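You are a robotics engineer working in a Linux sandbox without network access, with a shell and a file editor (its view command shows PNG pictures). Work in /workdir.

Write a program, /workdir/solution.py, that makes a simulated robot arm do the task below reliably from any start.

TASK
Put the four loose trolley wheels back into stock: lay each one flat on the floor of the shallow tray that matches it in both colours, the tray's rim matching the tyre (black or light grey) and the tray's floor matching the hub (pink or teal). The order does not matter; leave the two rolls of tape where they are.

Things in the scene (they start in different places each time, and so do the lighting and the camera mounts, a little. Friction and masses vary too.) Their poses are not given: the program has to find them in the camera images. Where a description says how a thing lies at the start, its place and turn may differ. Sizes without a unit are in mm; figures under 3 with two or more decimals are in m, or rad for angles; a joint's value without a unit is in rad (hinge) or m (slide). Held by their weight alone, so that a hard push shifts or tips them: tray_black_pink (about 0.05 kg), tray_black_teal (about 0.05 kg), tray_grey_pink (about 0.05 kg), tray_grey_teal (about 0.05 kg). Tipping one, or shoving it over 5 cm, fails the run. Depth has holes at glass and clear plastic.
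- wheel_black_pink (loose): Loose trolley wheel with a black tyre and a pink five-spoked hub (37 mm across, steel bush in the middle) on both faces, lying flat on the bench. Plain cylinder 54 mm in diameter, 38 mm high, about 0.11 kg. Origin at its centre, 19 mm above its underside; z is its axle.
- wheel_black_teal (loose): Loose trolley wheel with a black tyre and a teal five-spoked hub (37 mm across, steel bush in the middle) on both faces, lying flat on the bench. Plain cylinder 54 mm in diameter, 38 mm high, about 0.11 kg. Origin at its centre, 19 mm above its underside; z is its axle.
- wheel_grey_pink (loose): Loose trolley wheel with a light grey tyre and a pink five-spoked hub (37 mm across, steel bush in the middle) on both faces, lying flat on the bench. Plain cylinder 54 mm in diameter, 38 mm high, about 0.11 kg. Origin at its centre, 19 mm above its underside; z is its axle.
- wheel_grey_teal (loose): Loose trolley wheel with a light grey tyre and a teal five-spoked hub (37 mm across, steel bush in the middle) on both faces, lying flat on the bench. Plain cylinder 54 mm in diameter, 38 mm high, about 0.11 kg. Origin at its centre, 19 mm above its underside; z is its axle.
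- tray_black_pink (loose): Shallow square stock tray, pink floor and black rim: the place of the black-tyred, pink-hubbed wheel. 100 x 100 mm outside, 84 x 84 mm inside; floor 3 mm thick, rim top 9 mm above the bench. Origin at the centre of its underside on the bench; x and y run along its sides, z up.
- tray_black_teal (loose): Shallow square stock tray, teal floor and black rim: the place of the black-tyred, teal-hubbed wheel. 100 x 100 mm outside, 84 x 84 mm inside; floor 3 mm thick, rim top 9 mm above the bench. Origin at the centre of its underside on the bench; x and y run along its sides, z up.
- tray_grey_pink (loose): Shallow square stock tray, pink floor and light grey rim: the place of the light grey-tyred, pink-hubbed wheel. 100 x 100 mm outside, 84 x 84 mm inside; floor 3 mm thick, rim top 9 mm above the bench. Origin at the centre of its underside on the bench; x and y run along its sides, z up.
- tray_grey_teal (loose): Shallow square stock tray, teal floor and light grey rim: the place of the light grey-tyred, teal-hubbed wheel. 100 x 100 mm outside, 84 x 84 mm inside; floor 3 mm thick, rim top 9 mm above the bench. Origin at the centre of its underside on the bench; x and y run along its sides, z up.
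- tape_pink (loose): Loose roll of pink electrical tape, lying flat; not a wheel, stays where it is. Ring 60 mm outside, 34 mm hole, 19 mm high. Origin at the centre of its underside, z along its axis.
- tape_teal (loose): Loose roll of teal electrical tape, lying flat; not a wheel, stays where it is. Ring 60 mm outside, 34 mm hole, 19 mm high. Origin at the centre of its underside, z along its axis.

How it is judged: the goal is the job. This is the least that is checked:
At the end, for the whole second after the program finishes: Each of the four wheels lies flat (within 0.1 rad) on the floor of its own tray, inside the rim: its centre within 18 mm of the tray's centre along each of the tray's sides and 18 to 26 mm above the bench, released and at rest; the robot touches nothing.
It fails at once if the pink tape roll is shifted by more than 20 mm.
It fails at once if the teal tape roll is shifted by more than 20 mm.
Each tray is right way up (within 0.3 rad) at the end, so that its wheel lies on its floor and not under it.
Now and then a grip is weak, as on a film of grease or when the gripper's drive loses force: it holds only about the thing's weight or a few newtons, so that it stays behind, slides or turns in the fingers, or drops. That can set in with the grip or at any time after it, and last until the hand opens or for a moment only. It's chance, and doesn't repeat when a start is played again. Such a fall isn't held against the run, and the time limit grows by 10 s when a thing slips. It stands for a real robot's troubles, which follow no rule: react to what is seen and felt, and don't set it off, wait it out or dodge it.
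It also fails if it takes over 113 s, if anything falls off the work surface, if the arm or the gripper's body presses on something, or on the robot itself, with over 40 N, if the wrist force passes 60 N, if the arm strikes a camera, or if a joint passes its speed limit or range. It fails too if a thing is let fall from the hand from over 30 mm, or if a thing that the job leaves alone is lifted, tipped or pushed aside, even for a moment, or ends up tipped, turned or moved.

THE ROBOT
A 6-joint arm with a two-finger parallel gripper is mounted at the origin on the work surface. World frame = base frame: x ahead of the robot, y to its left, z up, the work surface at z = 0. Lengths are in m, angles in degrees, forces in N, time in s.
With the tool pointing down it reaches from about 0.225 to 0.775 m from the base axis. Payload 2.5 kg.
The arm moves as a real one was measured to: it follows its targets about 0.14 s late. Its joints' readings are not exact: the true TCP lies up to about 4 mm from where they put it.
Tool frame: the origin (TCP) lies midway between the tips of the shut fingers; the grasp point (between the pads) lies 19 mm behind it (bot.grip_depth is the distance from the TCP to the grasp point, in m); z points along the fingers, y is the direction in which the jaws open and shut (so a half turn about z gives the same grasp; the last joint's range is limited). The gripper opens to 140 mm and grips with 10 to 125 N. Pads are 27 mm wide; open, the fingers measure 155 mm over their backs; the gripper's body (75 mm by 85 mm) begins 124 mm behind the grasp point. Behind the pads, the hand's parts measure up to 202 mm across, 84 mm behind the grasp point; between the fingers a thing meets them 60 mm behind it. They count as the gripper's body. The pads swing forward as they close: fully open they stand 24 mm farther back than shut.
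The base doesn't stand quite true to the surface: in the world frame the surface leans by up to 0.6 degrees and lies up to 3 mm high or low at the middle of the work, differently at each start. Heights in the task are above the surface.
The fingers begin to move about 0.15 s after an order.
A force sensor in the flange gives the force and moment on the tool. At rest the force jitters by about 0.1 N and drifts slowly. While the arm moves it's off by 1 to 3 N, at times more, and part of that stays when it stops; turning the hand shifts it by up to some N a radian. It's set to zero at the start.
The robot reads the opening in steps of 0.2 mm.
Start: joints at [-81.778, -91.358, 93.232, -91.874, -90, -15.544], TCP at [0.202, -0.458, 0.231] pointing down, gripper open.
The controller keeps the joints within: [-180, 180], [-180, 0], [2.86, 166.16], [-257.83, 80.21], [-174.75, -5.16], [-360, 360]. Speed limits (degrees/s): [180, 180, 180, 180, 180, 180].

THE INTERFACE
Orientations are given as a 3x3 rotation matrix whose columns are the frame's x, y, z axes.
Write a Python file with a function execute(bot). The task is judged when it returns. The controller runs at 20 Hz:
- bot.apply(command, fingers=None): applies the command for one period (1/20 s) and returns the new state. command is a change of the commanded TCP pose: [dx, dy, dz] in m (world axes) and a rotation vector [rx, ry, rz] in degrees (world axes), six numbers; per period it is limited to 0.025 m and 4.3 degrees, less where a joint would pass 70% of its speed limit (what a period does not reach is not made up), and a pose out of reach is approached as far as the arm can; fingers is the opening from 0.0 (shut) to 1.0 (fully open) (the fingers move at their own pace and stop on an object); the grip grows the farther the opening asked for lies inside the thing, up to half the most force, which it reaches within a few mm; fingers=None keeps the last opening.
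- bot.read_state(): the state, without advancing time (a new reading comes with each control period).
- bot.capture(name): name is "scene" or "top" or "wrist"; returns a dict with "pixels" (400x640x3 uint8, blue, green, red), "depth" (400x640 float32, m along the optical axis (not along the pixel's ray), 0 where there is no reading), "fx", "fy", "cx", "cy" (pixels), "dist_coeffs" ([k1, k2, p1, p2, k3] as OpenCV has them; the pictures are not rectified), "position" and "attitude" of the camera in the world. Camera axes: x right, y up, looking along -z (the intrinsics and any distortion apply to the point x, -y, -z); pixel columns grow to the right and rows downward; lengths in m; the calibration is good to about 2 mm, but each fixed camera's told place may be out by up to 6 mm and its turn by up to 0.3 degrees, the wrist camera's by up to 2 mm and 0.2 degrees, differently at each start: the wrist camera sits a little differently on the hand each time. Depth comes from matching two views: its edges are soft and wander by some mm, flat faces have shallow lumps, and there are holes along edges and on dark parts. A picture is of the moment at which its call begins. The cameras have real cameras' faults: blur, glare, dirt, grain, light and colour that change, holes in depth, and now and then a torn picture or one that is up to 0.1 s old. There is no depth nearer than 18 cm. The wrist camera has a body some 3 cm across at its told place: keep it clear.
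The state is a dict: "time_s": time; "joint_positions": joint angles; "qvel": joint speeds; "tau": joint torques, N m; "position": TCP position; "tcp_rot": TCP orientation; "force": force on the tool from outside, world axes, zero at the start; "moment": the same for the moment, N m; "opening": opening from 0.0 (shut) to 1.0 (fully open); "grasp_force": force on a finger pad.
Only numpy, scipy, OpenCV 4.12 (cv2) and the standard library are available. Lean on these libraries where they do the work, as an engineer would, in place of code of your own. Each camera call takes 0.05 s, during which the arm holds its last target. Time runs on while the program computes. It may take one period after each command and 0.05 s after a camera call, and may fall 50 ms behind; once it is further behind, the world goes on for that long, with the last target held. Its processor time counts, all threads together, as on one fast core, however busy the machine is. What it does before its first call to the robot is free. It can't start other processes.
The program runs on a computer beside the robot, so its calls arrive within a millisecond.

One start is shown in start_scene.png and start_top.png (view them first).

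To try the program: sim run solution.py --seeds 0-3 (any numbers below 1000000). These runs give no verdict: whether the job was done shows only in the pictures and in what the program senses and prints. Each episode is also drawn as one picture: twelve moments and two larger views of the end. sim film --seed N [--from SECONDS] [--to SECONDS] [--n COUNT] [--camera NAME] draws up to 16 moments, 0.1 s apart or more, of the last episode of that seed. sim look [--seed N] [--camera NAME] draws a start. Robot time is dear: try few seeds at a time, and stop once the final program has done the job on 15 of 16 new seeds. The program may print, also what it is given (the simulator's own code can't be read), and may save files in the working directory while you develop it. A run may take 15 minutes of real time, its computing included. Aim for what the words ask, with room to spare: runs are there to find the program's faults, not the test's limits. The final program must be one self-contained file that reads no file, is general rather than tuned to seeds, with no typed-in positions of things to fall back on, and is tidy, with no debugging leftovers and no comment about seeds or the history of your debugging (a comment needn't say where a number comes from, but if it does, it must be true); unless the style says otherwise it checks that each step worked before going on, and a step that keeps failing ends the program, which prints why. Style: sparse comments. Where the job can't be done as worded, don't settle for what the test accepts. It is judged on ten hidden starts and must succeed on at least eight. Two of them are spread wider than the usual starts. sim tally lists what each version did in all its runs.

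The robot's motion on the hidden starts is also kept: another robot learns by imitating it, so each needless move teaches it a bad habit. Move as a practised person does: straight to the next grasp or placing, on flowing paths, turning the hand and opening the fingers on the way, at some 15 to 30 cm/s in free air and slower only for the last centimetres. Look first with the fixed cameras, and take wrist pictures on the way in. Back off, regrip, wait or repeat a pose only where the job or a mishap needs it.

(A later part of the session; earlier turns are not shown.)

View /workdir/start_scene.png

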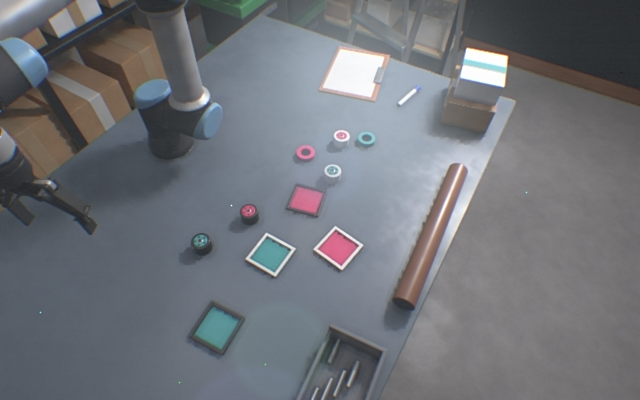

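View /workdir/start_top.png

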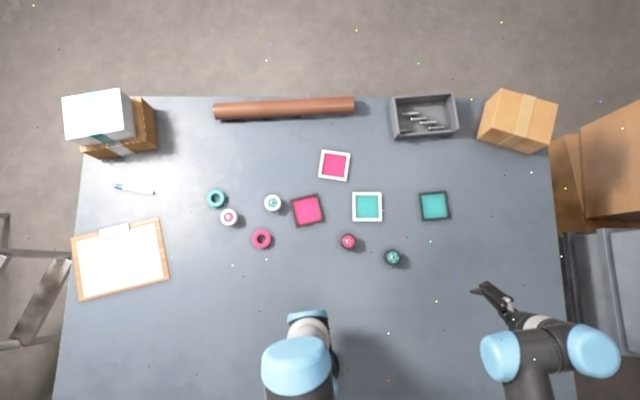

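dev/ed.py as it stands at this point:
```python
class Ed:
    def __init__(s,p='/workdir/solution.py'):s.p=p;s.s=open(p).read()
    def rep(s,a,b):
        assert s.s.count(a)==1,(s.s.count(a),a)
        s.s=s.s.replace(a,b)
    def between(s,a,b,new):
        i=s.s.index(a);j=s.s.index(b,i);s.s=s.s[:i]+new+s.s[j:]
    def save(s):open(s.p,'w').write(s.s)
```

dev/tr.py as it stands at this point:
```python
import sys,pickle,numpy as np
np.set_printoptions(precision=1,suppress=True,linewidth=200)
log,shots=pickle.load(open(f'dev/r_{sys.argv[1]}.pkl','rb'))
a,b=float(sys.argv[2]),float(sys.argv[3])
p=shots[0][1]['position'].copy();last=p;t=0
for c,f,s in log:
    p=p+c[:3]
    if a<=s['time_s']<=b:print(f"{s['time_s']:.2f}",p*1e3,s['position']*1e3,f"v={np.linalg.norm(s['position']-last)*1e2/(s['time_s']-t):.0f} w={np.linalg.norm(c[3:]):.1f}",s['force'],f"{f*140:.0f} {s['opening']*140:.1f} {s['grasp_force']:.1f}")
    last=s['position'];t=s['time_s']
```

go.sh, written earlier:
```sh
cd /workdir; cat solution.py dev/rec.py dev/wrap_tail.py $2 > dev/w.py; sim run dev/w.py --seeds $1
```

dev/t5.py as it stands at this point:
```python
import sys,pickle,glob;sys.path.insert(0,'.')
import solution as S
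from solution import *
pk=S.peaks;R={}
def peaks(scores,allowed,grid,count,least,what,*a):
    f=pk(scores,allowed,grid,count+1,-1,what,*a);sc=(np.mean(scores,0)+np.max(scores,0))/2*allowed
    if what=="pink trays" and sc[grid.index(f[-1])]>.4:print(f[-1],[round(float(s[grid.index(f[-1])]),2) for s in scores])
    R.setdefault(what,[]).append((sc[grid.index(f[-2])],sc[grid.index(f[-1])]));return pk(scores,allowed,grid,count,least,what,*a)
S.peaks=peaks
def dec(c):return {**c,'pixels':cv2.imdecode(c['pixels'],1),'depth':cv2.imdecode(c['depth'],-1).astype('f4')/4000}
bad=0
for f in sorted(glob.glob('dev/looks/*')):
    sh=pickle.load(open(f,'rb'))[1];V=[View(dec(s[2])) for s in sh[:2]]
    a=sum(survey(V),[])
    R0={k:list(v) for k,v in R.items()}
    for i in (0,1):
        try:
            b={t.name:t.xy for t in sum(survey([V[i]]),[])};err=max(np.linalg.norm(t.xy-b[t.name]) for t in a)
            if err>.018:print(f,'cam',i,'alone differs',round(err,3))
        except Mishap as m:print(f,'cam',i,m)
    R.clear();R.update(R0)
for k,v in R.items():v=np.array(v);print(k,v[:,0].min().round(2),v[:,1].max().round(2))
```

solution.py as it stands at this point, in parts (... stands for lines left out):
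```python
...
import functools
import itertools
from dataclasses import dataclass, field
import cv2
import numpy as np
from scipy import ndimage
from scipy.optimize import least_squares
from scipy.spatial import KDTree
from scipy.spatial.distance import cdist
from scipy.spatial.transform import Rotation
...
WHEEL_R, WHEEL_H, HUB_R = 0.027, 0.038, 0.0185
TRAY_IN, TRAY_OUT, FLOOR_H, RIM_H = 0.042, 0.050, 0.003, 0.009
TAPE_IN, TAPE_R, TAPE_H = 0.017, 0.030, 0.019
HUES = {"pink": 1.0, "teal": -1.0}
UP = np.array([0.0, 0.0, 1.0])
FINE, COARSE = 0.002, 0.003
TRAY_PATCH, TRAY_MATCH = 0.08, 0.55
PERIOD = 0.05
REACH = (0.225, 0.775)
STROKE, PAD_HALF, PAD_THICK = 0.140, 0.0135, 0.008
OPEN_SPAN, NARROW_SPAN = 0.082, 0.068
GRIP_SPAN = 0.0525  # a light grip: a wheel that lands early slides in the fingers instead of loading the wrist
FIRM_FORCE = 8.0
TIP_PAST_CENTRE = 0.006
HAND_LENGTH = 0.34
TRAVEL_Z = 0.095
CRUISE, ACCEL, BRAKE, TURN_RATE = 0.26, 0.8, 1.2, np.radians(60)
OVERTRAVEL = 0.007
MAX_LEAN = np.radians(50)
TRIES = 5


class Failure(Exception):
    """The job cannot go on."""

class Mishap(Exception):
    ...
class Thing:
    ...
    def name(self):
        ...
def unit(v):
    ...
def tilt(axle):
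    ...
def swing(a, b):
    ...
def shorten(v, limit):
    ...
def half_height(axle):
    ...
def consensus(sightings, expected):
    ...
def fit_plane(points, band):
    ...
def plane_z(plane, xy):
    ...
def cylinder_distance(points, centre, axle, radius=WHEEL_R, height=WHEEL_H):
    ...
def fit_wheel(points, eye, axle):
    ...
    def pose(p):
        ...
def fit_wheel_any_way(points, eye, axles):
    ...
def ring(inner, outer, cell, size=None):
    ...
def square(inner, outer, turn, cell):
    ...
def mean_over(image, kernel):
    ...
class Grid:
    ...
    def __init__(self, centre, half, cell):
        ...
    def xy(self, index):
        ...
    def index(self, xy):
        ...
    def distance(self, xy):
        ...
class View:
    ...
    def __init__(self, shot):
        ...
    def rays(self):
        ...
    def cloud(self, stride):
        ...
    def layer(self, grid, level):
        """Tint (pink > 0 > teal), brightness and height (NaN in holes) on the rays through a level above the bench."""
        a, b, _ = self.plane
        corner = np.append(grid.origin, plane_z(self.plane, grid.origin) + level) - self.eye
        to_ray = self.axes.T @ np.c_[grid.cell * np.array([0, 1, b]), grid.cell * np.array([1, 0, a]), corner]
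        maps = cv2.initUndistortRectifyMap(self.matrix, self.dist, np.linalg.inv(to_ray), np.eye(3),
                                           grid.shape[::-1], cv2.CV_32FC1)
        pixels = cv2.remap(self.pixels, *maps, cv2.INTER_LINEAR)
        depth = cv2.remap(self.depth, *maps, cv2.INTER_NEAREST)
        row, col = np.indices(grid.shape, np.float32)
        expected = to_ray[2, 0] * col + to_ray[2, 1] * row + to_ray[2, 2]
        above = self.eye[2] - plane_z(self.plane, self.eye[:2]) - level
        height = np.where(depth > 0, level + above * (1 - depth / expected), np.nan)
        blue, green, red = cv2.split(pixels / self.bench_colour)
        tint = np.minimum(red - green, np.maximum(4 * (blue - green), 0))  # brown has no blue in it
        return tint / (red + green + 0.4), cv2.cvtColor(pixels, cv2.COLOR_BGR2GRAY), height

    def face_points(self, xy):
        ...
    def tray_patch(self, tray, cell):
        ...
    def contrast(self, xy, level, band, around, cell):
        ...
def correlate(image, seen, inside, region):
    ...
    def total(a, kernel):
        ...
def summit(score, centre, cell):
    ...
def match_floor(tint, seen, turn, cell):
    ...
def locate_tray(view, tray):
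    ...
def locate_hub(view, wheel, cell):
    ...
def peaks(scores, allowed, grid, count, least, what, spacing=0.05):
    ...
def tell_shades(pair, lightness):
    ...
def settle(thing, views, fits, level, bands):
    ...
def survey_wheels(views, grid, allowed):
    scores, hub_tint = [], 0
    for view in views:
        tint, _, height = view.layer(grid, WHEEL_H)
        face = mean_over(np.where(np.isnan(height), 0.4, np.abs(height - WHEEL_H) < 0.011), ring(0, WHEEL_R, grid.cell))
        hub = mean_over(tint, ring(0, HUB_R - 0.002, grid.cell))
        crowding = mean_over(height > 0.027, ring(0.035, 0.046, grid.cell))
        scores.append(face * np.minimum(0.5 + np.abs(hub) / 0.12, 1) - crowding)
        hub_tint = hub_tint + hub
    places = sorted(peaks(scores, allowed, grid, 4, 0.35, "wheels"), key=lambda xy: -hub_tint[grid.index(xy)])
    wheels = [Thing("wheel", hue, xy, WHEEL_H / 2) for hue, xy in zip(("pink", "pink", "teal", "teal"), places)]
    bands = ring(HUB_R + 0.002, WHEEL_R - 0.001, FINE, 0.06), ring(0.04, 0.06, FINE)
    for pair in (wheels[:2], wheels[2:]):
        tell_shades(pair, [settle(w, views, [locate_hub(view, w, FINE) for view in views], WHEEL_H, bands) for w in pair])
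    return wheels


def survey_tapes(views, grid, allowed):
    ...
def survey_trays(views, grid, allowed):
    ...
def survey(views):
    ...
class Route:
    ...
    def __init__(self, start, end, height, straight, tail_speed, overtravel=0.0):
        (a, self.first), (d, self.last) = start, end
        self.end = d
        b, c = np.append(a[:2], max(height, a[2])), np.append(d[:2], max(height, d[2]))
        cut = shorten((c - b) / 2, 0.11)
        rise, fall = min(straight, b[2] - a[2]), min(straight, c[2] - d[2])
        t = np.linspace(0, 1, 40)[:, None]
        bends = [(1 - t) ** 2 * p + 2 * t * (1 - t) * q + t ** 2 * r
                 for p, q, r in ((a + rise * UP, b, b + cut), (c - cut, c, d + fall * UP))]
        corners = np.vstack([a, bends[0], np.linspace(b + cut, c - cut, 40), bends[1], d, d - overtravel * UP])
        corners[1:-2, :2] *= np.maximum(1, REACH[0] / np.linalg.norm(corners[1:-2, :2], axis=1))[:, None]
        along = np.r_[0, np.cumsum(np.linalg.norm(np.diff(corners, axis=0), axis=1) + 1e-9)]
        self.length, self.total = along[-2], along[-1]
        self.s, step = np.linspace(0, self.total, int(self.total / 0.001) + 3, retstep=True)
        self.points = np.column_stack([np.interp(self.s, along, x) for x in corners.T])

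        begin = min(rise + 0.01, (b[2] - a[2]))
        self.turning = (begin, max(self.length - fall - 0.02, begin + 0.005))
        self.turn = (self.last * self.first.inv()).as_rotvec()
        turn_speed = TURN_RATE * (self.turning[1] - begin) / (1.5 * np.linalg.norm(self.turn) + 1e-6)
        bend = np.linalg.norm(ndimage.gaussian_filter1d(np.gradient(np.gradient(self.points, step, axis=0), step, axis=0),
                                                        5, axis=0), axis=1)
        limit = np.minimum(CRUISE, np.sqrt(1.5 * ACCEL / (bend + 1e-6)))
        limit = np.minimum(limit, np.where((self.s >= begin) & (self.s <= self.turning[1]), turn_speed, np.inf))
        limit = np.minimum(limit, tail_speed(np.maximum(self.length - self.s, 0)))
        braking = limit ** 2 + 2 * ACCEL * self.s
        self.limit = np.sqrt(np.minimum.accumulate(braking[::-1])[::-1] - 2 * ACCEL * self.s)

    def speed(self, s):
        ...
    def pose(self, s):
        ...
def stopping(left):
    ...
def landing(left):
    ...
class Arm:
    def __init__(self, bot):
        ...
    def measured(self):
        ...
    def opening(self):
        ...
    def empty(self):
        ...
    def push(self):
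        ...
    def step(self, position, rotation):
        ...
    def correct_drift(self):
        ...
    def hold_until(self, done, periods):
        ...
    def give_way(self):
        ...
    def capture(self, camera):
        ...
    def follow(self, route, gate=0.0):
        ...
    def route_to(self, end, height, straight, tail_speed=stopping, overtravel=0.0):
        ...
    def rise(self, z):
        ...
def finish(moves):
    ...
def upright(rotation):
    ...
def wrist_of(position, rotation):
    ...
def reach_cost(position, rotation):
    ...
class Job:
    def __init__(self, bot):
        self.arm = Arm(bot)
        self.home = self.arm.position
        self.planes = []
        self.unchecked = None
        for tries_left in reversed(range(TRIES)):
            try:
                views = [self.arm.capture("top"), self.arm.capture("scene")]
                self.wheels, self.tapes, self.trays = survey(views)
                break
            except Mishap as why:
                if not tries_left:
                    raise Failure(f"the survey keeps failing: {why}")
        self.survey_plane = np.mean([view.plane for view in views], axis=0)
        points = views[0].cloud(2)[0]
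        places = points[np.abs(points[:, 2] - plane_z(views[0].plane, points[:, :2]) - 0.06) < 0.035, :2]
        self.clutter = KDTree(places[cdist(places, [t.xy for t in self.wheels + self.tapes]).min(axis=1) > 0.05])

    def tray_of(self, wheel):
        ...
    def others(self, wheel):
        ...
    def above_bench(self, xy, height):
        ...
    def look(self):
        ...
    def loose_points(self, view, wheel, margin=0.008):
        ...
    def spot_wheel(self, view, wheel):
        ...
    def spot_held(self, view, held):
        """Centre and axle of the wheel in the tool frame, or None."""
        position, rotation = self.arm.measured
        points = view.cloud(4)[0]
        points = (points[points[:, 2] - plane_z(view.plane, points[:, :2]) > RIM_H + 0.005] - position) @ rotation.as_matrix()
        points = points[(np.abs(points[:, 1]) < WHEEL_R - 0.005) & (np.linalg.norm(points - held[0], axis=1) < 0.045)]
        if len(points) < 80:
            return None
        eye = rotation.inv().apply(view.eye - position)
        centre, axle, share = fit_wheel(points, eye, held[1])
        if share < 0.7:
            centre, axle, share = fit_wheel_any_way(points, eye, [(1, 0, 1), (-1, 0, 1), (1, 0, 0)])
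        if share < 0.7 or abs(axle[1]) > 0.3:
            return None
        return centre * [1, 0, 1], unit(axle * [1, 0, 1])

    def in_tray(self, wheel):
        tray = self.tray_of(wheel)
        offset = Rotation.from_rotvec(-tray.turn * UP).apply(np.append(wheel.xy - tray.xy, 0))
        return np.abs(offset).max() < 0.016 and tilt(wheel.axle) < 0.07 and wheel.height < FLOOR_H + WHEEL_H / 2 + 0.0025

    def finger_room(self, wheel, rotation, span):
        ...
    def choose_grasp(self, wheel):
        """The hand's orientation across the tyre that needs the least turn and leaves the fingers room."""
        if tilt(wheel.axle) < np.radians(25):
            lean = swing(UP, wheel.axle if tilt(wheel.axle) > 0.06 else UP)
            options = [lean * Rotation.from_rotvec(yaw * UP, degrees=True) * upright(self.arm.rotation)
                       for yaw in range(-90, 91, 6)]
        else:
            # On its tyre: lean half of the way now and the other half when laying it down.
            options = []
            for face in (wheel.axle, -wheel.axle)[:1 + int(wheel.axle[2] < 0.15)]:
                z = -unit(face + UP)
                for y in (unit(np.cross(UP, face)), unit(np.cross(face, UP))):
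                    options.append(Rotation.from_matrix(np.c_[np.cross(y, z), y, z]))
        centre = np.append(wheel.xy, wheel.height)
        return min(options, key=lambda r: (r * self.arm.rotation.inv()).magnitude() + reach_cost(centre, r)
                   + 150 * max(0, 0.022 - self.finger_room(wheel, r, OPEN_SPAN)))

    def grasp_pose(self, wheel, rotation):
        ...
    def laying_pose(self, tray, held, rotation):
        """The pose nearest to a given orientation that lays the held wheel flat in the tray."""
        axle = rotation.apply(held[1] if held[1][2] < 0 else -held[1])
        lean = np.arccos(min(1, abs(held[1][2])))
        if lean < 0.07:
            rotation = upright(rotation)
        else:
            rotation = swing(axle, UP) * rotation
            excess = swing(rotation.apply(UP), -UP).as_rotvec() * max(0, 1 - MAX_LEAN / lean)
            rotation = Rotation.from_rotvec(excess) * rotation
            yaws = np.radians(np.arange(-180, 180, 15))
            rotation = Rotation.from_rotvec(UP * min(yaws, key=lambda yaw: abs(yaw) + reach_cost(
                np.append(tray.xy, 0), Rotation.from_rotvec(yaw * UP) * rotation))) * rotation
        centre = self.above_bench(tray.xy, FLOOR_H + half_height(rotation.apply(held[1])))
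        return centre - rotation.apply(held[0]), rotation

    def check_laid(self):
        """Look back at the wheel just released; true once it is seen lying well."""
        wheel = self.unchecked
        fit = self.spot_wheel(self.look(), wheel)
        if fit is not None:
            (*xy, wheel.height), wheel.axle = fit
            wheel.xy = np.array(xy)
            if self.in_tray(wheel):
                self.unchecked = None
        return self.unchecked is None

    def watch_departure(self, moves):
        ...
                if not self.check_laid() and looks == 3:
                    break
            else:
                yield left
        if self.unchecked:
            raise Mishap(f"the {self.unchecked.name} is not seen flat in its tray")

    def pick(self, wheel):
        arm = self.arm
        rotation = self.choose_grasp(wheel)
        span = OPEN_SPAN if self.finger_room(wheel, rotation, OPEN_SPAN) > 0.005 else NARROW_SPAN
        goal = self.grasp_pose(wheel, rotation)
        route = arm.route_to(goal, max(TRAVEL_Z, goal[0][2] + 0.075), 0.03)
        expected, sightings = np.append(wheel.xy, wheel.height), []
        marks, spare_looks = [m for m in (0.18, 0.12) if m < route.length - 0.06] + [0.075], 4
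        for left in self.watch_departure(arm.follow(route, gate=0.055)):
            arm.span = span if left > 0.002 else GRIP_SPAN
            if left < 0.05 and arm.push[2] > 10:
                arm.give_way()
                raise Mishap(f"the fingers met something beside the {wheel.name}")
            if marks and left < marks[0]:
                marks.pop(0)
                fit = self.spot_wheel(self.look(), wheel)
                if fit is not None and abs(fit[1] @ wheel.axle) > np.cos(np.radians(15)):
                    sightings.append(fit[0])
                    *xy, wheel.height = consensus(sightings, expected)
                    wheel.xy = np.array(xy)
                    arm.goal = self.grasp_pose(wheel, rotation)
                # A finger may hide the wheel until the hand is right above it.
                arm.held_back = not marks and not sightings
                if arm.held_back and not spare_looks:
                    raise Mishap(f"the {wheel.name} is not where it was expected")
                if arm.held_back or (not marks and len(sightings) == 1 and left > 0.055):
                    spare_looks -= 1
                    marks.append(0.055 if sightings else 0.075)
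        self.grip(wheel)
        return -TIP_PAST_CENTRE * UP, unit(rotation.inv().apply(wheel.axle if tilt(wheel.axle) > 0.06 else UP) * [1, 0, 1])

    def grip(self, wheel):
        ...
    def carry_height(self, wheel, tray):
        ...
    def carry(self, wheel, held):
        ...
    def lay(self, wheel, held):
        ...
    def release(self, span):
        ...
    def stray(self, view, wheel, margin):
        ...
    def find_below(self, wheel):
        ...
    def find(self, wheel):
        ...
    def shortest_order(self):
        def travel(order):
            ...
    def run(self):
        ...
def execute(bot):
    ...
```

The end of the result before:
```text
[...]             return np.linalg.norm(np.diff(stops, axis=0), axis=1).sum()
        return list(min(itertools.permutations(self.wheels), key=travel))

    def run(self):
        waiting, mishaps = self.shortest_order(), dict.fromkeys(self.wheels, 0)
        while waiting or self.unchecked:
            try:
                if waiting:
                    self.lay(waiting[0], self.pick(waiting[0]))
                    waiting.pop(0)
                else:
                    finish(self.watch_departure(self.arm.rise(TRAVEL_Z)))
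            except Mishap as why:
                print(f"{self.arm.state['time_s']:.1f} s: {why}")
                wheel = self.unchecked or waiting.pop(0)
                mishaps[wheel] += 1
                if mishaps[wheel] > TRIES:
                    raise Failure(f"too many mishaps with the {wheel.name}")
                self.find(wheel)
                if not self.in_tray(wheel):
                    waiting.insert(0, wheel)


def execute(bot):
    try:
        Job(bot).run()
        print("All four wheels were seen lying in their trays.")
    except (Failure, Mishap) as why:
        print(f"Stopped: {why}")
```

```bash
cd /workdir; python3 - <<'E'
import sys;sys.path.insert(0,'dev')
from ed import Ed
e=Ed()
e.rep("        tint = np.minimum(red - green, np.maximum(4 * (blue - green), 0))  # brown has no blue in it\n",
"        brown = np.maximum(green - blue, 0)\n        tint = np.minimum(red - green, np.maximum(red - green - 2 * brown, 0))\n")
e.rep("        self.unchecked = None\n        for tries","        self.unchecked, self.release_z = None, 0.0\n        for tries")
e.rep('''        bend = np.linalg.norm(ndimage.gaussian_filter1d(np.gradient(np.gradient(self.points, step, axis=0), step, axis=0),
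                                                        5, axis=0), axis=1)
''','''        bend = np.gradient(np.gradient(self.points, step, axis=0), step, axis=0)
        bend = np.linalg.norm(ndimage.gaussian_filter1d(bend, 5, axis=0), axis=1)
''')
e.rep("min(rise + 0.01, (b[2] - a[2]))","min(rise + 0.01, b[2] - a[2])")
e.rep('''        points = (points[points[:, 2] - plane_z(view.plane, points[:, :2]) > RIM_H + 0.005] - position) @ rotation.as_matrix()
''','''        points = points[points[:, 2] - plane_z(view.plane, points[:, :2]) > RIM_H + 0.005]
        points = (points - position) @ rotation.as_matrix()
''')
e.rep('''        return np.abs(offset).max() < 0.016 and tilt(wheel.axle) < 0.07 and wheel.height < FLOOR_H + WHEEL_H / 2 + 0.0025
''','''        on_floor = tilt(wheel.axle) < FLAT and wheel.height < FLOOR_H + WHEEL_H / 2 + 0.0025
        return on_floor and np.abs(offset).max() < 0.016
''')
e.rep("wheel.axle if tilt(wheel.axle) > 0.06 else UP)\n","wheel.axle if tilt(wheel.axle) > FLAT else UP)\n")
e.rep('''        return -TIP_PAST_CENTRE * UP, unit(rotation.inv().apply(wheel.axle if tilt(wheel.axle) > 0.06 else UP) * [1, 0, 1])
''','''        axle = rotation.inv().apply(wheel.axle if tilt(wheel.axle) > FLAT else UP)
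        return -TIP_PAST_CENTRE * UP, unit(axle * [1, 0, 1])
''')
e.rep("if lean < 0.07:","if lean < FLAT:")
e.rep("MAX_LEAN = np.radians(50)","FLAT, MAX_LEAN = 0.07, np.radians(50)")
e.rep('''    def pick(self, wheel):
''','''    def pick(self, wheel):
        """Fetch the wheel; returns its centre and axle in the tool frame."""
''')
e.rep('''        tell_shades(pair, [settle(w, views, [locate_hub(view, w, FINE) for view in views], WHEEL_H, bands) for w in pair])
''','''        tell_shades(pair, [settle(w, views, [locate_hub(v, w, FINE) for v in views], WHEEL_H, bands) for w in pair])
''')
e.save()
E
awk 'length>120{print FILENAME": "FNR": "length}' solution.py; sed -i 's/for i in (0,1)/for i in ()/' dev/t5.py; python3 dev/t5.py; rm dev/l_* dev/r_*; bash dev/go.sh 16,18 dev/e3.py; grep -E "find_below|drift" dev/l_*
```

```text
[0.402 0.426] [0.43, 0.35]
[0.411 0.624] [0.54, -0.0]
wheels 0.52 0.28
pink tape 0.52 0.23
teal tape 0.42 0.25
pink trays 0.77 0.41
teal trays 0.66 0.34
seed 16: ran (36.53 s, 0.58 s of it while the program computed)
  peaks (forces smoothed over 0.04 s; joint_speed as a share of its limit): {'wrist_N': 43.36, 'joint_speed': 0.65}
  printed:
    8.6 s: staged: on tyre
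    20.2 s: staged: on rim
    27.0 s: the grey teal wheel slipped out of the fingers
    34.7 s: the black teal wheel is not seen flat in its tray
    final [('black pink wheel', '[0.4, -2.1]', '22.3 0.2'), ('grey pink wheel', '[0.5, -2.3]', '22.4 0.8'), ('grey teal wheel', '[0.7, -2.4]', '22.3 0.3'), ('black teal wheel', '[1.9, -14.1]', '22.5 0.5')]
    All four wheels were seen lying in their trays.
    saved 65994
seed 18: ran (40.13 s, 0.57 s of it while the program computed)
  peaks (forces smoothed over 0.04 s; joint_speed as a share of its limit): {'wrist_N': 15.33, 'joint_speed': 0.5}
  printed:
    8.5 s: staged: on tyre
    18.1 s: staged: on rim
    25.2 s: the black pink wheel slipped out of the fingers
    33.9 s: the grey teal wheel slipped out of the fingers
    final [('black pink wheel', '[0.2, -0.4]', '22.1 0.1'), ('grey pink wheel', '[-0.0, -0.2]', '22.0 0.3'), ('grey teal wheel', '[-0.1, -0.0]', '22.1 0.6'), ('black teal wheel', '[-0.1, 0.1]', '22.0 0.2')]
    All four wheels were seen lying in their trays.
    saved 43876
seed 16 drawn, picture: /workdir/pics/film_60_16.png
seed 18 drawn, picture: /workdir/pics/film_60_18.png
2 run
dev/l_43876.txt:9.28 find_below 77ms True [372.9, -315.9] h 26.3 tilt 89.4
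dev/l_43876.txt:18.88 find_below 42ms True [455.7, 159.7] h 24.2 tilt 12.5
dev/l_43876.txt:25.68 find_below 14ms False [575.0, -118.2] h 19.2 tilt 0.0
dev/l_43876.txt:26.48 find_below 48ms True [580.0, -113.1] h 19.1 tilt 0.4
dev/l_43876.txt:34.58 find_below 40ms True [563.5, 155.8] h 19.2 tilt 0.5
dev/l_65994.txt:5.53 drift [0.0, 0.0, 0.0] 1.5
dev/l_65994.txt:9.38 find_below 76ms True [463.3, -427.9] h 26.4 tilt 88.0
dev/l_65994.txt:20.98 find_below 49ms True [481.0, 440.0] h 26.5 tilt 9.5
dev/l_65994.txt:27.48 find_below 51ms True [554.0, 59.9] h 19.5 tilt 1.0
dev/l_65994.txt:33.98 drift [0.0, -2.4, 0.0] 0.8
dev/l_65994.txt:34.98 find_below 41ms True [504.3, -272.6] h 22.5 tilt 0.5
```

```bash
cd /workdir; python3 dev/tr.py 65994 33.3 34.4; awk '$1>32.5' dev/l_65994.txt|tail -12
```

```text
33.33 [ 564.9 -213.8   69.6] [ 593.6 -193.9   67.7] v=28 w=0.0 [-2.1  1.5 -1. ] 52 53.1 15.2
33.38 [ 554.3 -221.1   69.1] [ 582.6 -202.4   69. ] v=28 w=0.0 [-3.1  2.  -1.2] 52 53.1 15.2
33.43 [ 543.7 -228.4   68.1] [ 571.7 -210.4   69.5] v=27 w=0.0 [-1.9  2.4 -1. ] 52 53.1 15.2
33.53 [ 524.1 -241.7   63.8] [ 552.7 -223.9   69. ] v=23 w=0.0 [-2.2  2.8 -0.6] 52 53.1 15.2
33.58 [ 515.7 -247.4   60.3] [ 543.7 -230.2   67.9] v=22 w=0.0 [-1.6  3.6  0.4] 58 53.1 15.2
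33.63 [ 510.  -251.3   56.4] [ 532.9 -237.6   65.5] v=27 w=0.0 [-4.1  1.  -1. ] 58 53.1 15.2
33.68 [ 506.1 -253.9   52.3] [ 523.4 -244.    62.4] v=24 w=0.0 [-3.4  2.1 -0.1] 58 53.1 15.2
33.78 [ 502.8 -256.2   44.1] [ 511.2 -252.    55.9] v=16 w=0.0 [-4.   1.2  0.6] 58 58.0 0.0
33.83 [ 502.4 -256.4   40.6] [ 508.1 -254.3   52.6] v=10 w=0.0 [-2.6  2.   1.3] 52 58.0 0.0
33.88 [ 502.4 -256.4   37.7] [ 505.6 -255.9   48.2] v=11 w=0.0 [-4.   2.2  0.1] 52 58.0 0.0
33.93 [ 502.5 -256.4   35.2] [ 504.  -256.7   44.1] v=9 w=0.0 [-5.7  6.5 25. ] 52 58.0 18.3
33.98 [ 504.  -256.7   44.1] [ 505.6 -259.2   43.6] v=6 w=0.0 [-4.1  5.  52.6] 52 52.9 26.1
34.03 [ 504.  -256.7   44.1] [ 505.8 -259.4   44.2] v=1 w=0.0 [-3.9  4.7 31.2] 82 52.5 15.6
34.08 [ 504.  -256.7   44.1] [ 505.3 -258.9   44.7] v=2 w=0.0 [ 0.   1.8 12.6] 82 52.5 6.1
34.13 [ 504.  -256.7   44.1] [ 504.9 -258.6   44.9] v=1 w=0.0 [-1.7  1.3  6.7] 82 52.5 3.3
34.18 [ 504.  -256.7   44.1] [ 504.3 -258.1   44.6] v=2 w=0.0 [-2.9  2.  -0.3] 82 62.5 0.0
34.23 [ 504.  -256.7   46.1] [ 504.2 -257.9   44.6] v=0 w=0.0 [-2.9  2.5  0.3] 82 75.0 0.0
34.28 [ 504.  -256.7   50.1] [ 504.1 -257.9   45.1] v=1 w=0.0 [-3.1  2.5 -0.8] 82 81.7 0.0
34.33 [ 504.  -256.7   56.1] [ 504.  -257.8   46.7] v=3 w=0.0 [-3.1  2.5 -0.6] 82 81.9 0.0
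34.38 [ 504.  -256.7   64.1] [ 504.  -257.8   49.8] v=6 w=0.0 [-3.3  1.6 -1.2] 82 81.9 0.0
33.43 spot_held 8ms [-0.3, -0.0, -4.9] tilt 0.3
     tray [502.4, -256.4] d=[0.0, 0.0] 0.82
33.68 spot_held 4ms [0.1, -0.0, -5.0] tilt 0.1
     tray [502.4, -256.4] d=[0.0, 0.0] 0.80
33.93 carry 99ms True gap [1.5, -0.4, 20.4] push [-2.8  4.4 25.3]
33.98 drift [0.0, -2.4, 0.0] 0.8
34.48 spot_wheel 8ms black teal wheel [504.9, -273.5, 22.4] d=[1.0, -16.6] tilt 0.5
34.48 check_laid 15ms False
34.63 spot_wheel 8ms black teal wheel [505.1, -273.5, 22.4] d=[0.2, -0.1] tilt 0.4
34.63 check_laid 18ms False
     tray [502.4, -258.4] d=[0.0, -2.0] 0.81
34.98 find_below 41ms True [504.3, -272.6] h 22.5 tilt 0.5
```

```bash
cd /workdir; sim run solution.py --seeds 200-215
```

```text
seed 200: ran (22.47 s, 0.37 s of it while the program computed)
  peaks (forces smoothed over 0.04 s; joint_speed as a share of its limit): {'wrist_N': 21.73, 'joint_speed': 0.22}
  printed:
    All four wheels were seen lying in their trays.
seed 201: ran (23.28 s, 0.38 s of it while the program computed)
  peaks (forces smoothed over 0.04 s; joint_speed as a share of its limit): {'wrist_N': 19.71, 'joint_speed': 0.27}
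  printed:
    All four wheels were seen lying in their trays.
seed 202: ran (22.72 s, 0.37 s of it while the program computed)
  peaks (forces smoothed over 0.04 s; joint_speed as a share of its limit): {'wrist_N': 18.23, 'joint_speed': 0.29}
  printed:
    All four wheels were seen lying in their trays.
seed 203: ran (22.61 s, 0.36 s of it while the program computed)
  peaks (forces smoothed over 0.04 s; joint_speed as a share of its limit): {'wrist_N': 19.66, 'joint_speed': 0.3}
  printed:
    All four wheels were seen lying in their trays.
seed 204: ran (22.26 s, 0.36 s of it while the program computed)
  peaks (forces smoothed over 0.04 s; joint_speed as a share of its limit): {'wrist_N': 14.54, 'joint_speed': 0.22}
  printed:
    All four wheels were seen lying in their trays.
seed 205: ran (20.73 s, 0.33 s of it while the program computed)
  peaks (forces smoothed over 0.04 s; joint_speed as a share of its limit): {'wrist_N': 14.69, 'joint_speed': 0.27}
  printed:
    All four wheels were seen lying in their trays.
seed 206: ran (24.42 s, 0.37 s of it while the program computed)
  peaks (forces smoothed over 0.04 s; joint_speed as a share of its limit): {'wrist_N': 22.23, 'joint_speed': 0.27}
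  printed:
    All four wheels were seen lying in their trays.
seed 207: ran (20.9 s, 0.4 s of it while the program computed)
  peaks (forces smoothed over 0.04 s; joint_speed as a share of its limit): {'wrist_N': 20.81, 'joint_speed': 0.3}
  printed:
    All four wheels were seen lying in their trays.
seed 208: ran (20.84 s, 0.39 s of it while the program computed)
  peaks (forces smoothed over 0.04 s; joint_speed as a share of its limit): {'wrist_N': 21.33, 'joint_speed': 0.41}
  printed:
    All four wheels were seen lying in their trays.
seed 209: ran (20.22 s, 0.42 s of it while the program computed)
  peaks (forces smoothed over 0.04 s; joint_speed as a share of its limit): {'wrist_N': 22.81, 'joint_speed': 0.28}
  printed:
    All four wheels were seen lying in their trays.
seed 210: ran (23.31 s, 0.36 s of it while the program computed)
  peaks (forces smoothed over 0.04 s; joint_speed as a share of its limit): {'wrist_N': 16.62, 'joint_speed': 0.31}
  printed:
    All four wheels were seen lying in their trays.
seed 211: ran (22.65 s, 0.35 s of it while the program computed)
  peaks (forces smoothed over 0.04 s; joint_speed as a share of its limit): {'wrist_N': 17.66, 'joint_speed': 0.3}
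  printed:
    All four wheels were seen lying in their trays.
seed 212: ran (22.37 s, 0.38 s of it while the program computed)
  peaks (forces smoothed over 0.04 s; joint_speed as a share of its limit): {'wrist_N': 19.83, 'joint_speed': 0.27}
  printed:
    All four wheels were seen lying in their trays.
seed 213: ran (21.51 s, 0.36 s of it while the program computed)
  peaks (forces smoothed over 0.04 s; joint_speed as a share of its limit): {'wrist_N': 20.33, 'joint_speed': 0.47}
  printed:
    All four wheels were seen lying in their trays.
seed 214: ran (23.78 s, 0.33 s of it while the program computed)
  peaks (forces smoothed over 0.04 s; joint_speed as a share of its limit): {'wrist_N': 13.37, 'joint_speed': 0.26}
  printed:
    All four wheels were seen lying in their trays.
seed 215: ran (25.07 s, 0.37 s of it while the program computed)
  peaks (forces smoothed over 0.04 s; joint_speed as a share of its limit): {'wrist_N': 15.87, 'joint_speed': 0.24}
  printed:
    All four wheels were seen lying in their trays.
seed 200 drawn, picture: /workdir/pics/film_76_200.png
seed 201 drawn, picture: /workdir/pics/film_76_201.png
seed 202 drawn, picture: /workdir/pics/film_76_202.png
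seed 203 drawn, picture: /workdir/pics/film_76_203.png
seed 204 drawn, picture: /workdir/pics/film_76_204.png
seed 205 drawn, picture: /workdir/pics/film_76_205.png
seed 206 drawn, picture: /workdir/pics/film_76_206.png
seed 207 drawn, picture: /workdir/pics/film_76_207.png
seed 208 drawn, picture: /workdir/pics/film_76_208.png
seed 209 drawn, picture: /workdir/pics/film_76_209.png
seed 210 drawn, picture: /workdir/pics/film_76_210.png
seed 211 drawn, picture: /workdir/pics/film_76_211.png
seed 212 drawn, picture: /workdir/pics/film_76_212.png
seed 213 drawn, picture: /workdir/pics/film_76_213.png
seed 214 drawn, picture: /workdir/pics/film_76_214.png
seed 215 drawn, picture: /workdir/pics/film_76_215.png
16 run
```

```bash
cd /workdir; python3 - <<'E'
import cv2,numpy as np
F=[cv2.imread(f'pics/film_76_{s}.png') for s in range(200,216)]
T=[];S=[]
for s,f in zip(range(200,216),F):
    top=cv2.resize(f[800:1020,700:1100],None,fx=1.15,fy=1.15,interpolation=cv2.INTER_CUBIC)
    wr=cv2.resize(f[760:1060,170:430],(219,253))
    t=np.hstack([top,wr]);cv2.putText(t,str(s),(5,20),0,.7,(0,255,255),2);T.append(t)
    a,b=f[30:215,60:230],f[480:665,960:1130]
    t=cv2.resize(np.hstack([a,b]),None,fx=1.4,fy=1.4,interpolation=cv2.INTER_CUBIC);cv2.putText(t,str(s),(5,20),0,.7,(0,255,255),2);S.append(t)
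T+=[T[0]*0]*2
cv2.imwrite('dev/end.png',np.vstack([np.hstack(T[i:i+3]) for i in range(0,18,3)]))
cv2.imwrite('dev/se.png',np.vstack([np.hstack(S[i:i+4]) for i in range(0,16,4)]))
E
sim tally | tail -20; python3 -m pyflakes solution.py 2>&1 | head; grep -n "DBG\|seed\|open(" solution.py
```

View /workdir/dev/end.png

View /workdir/dev/se.png

```text
version 1, dev/cap.py: 8 runs, on seeds 0-7; peak wrist force 0 N, highest fall 0 mm, largest shift of a thing to be left alone 0 mm
version 2, dev/exp.py: 1 runs, on seeds 1; peak wrist force 13 N, highest fall 0 mm, largest shift of a thing to be left alone 0 mm
version 3, dev/w.py: 2 runs, on seeds 0-1; peak wrist force 36 N, highest fall 0 mm, largest shift of a thing to be left alone 0 mm
version 4, dev/w.py: 2 runs, on seeds 2-3; peak wrist force 41 N, highest fall 0 mm, largest shift of a thing to be left alone 0 mm
version 5, dev/w.py: 6 runs, on seeds 2-7; peak wrist force 17 N, highest fall 0 mm, largest shift of a thing to be left alone 0 mm
version 6, dev/w.py: 3 runs, on seeds 10-12; peak wrist force 22 N, highest fall 59 mm, largest shift of a thing to be left alone 0 mm
version 7, dev/w.py: 3 runs, on seeds 10,13-14; peak wrist force 19 N, highest fall 50 mm, largest shift of a thing to be left alone 0 mm
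version 8, dev/w.py: 30 runs, on seeds 100-129; peak wrist force 0 N, highest fall 0 mm, largest shift of a thing to be left alone 0 mm
version 9, dev/w.py: 3 runs, on seeds 15-17; peak wrist force 48 N, highest fall 35 mm, largest shift of a thing to be left alone 0 mm
version 10, dev/w.py: 2 runs, on seeds 16,18; peak wrist force 43 N, highest fall 43 mm, largest shift of a thing to be left alone 0 mm
version 11, solution.py as it stands: 16 runs, on seeds 200-215; peak wrist force 23 N, highest fall 0 mm, largest shift of a thing to be left alone 0 mm
```

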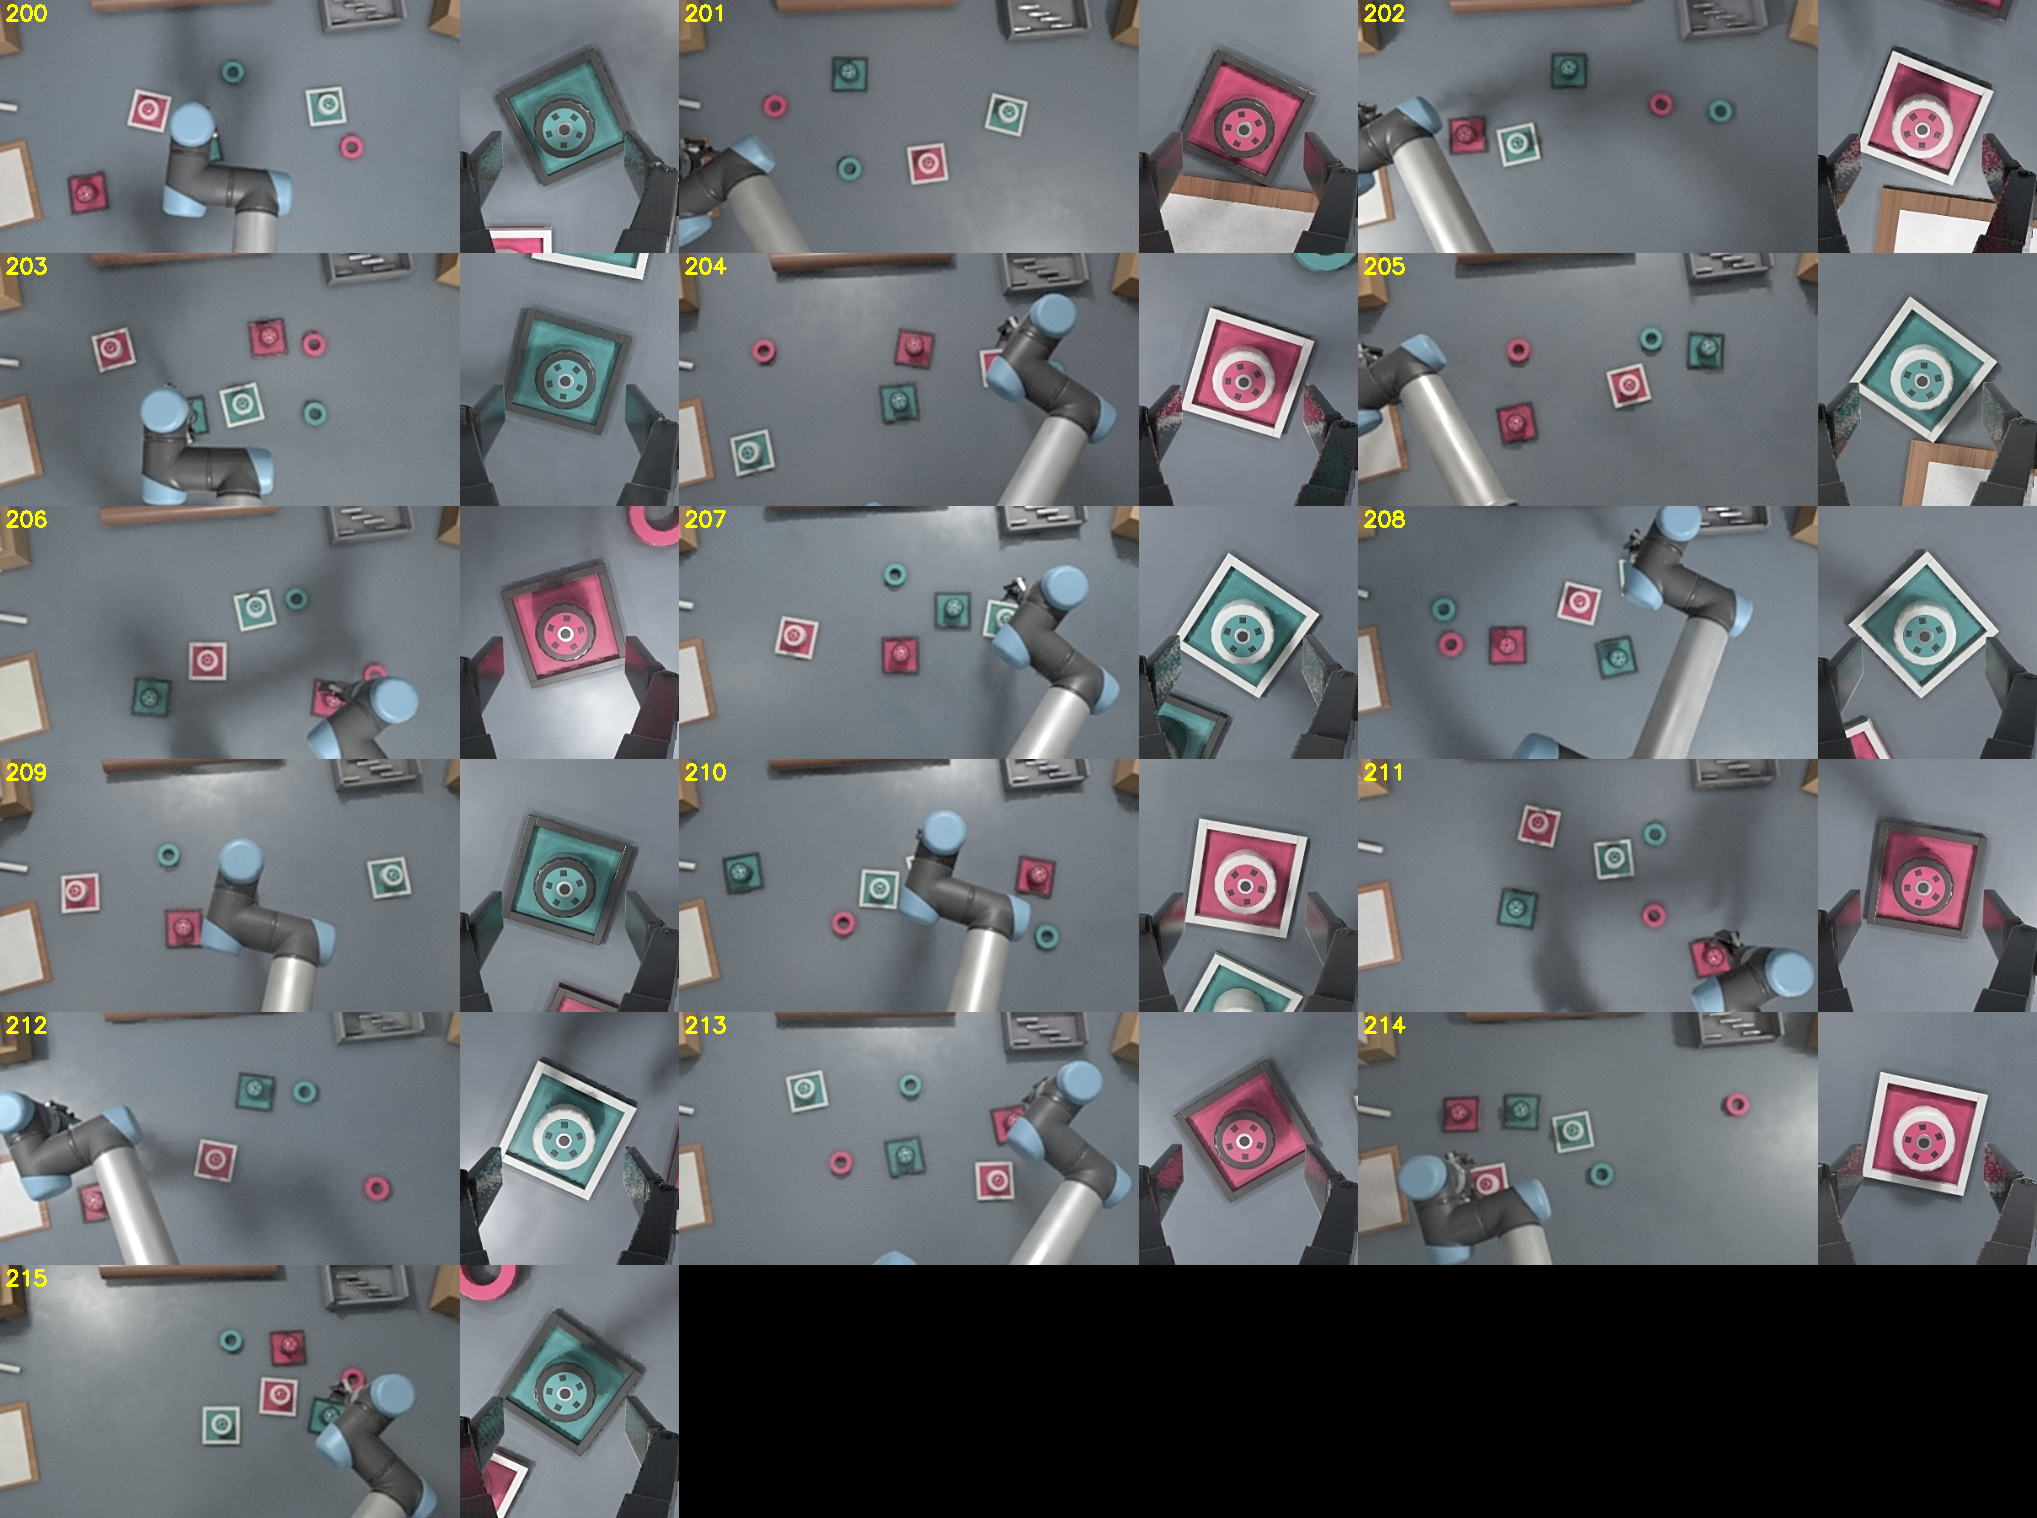

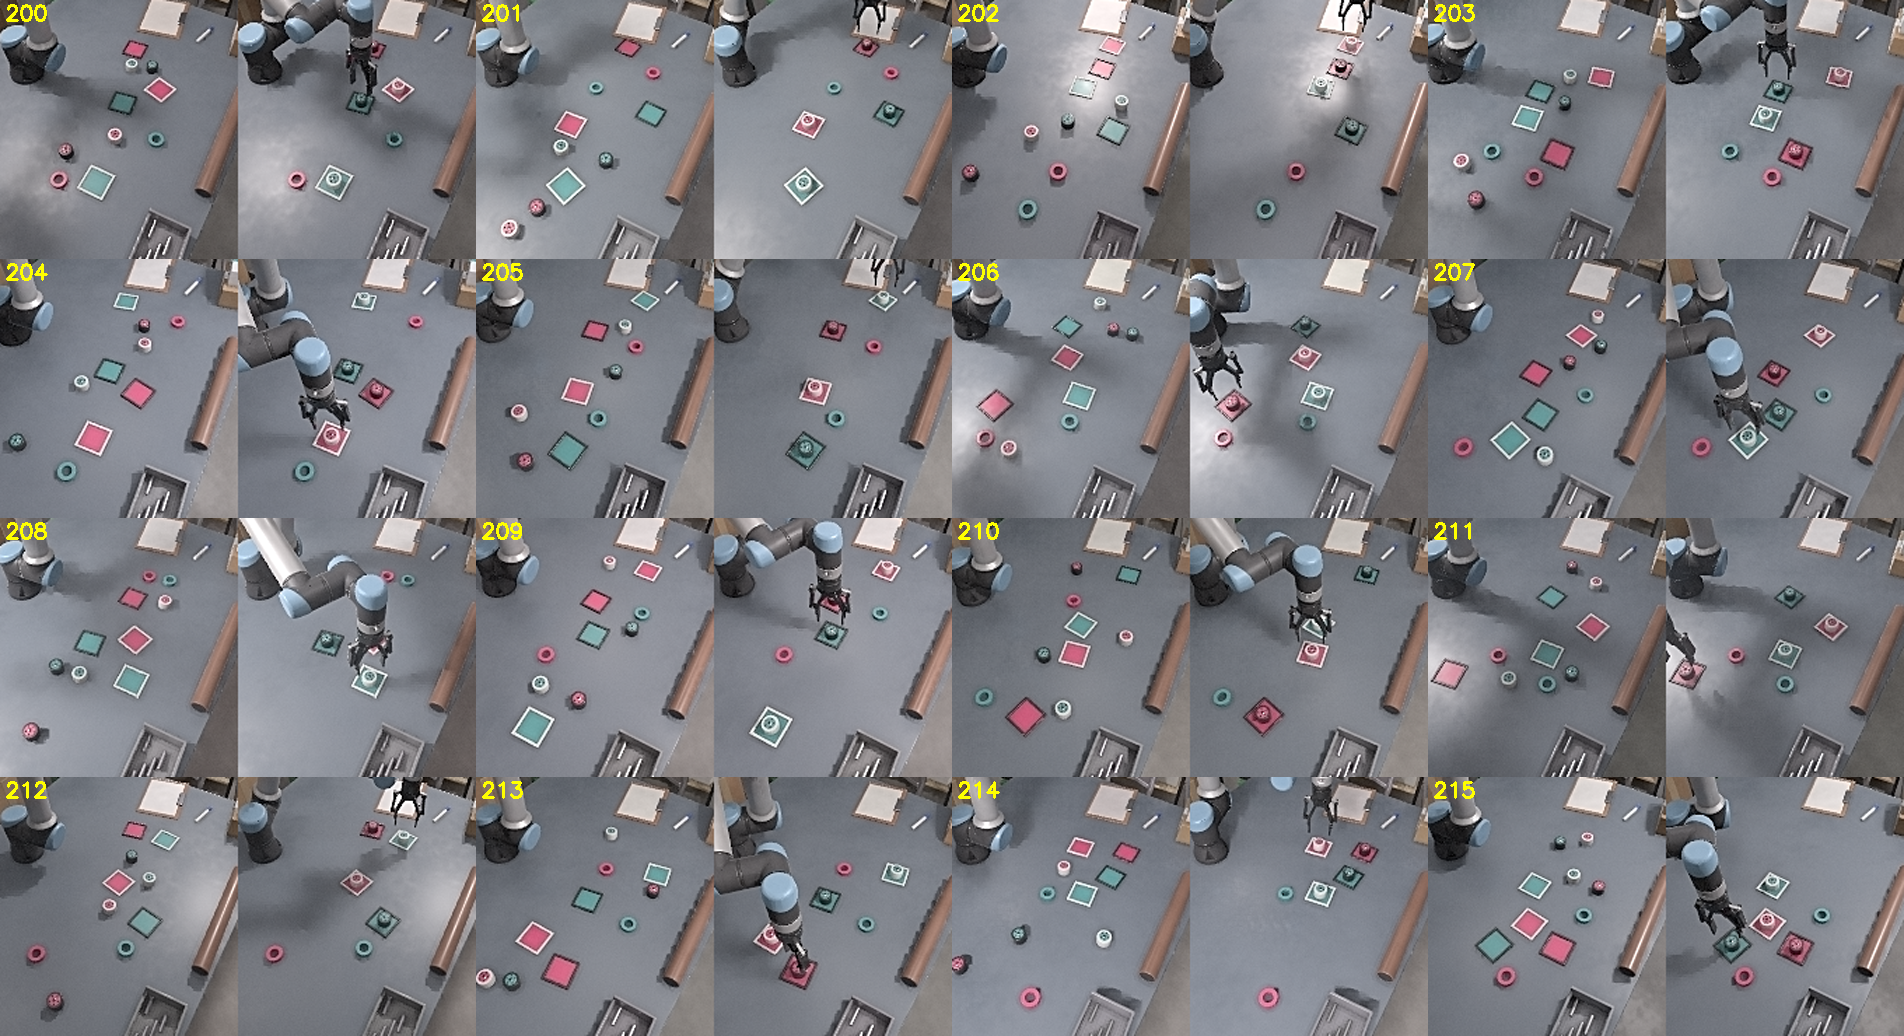

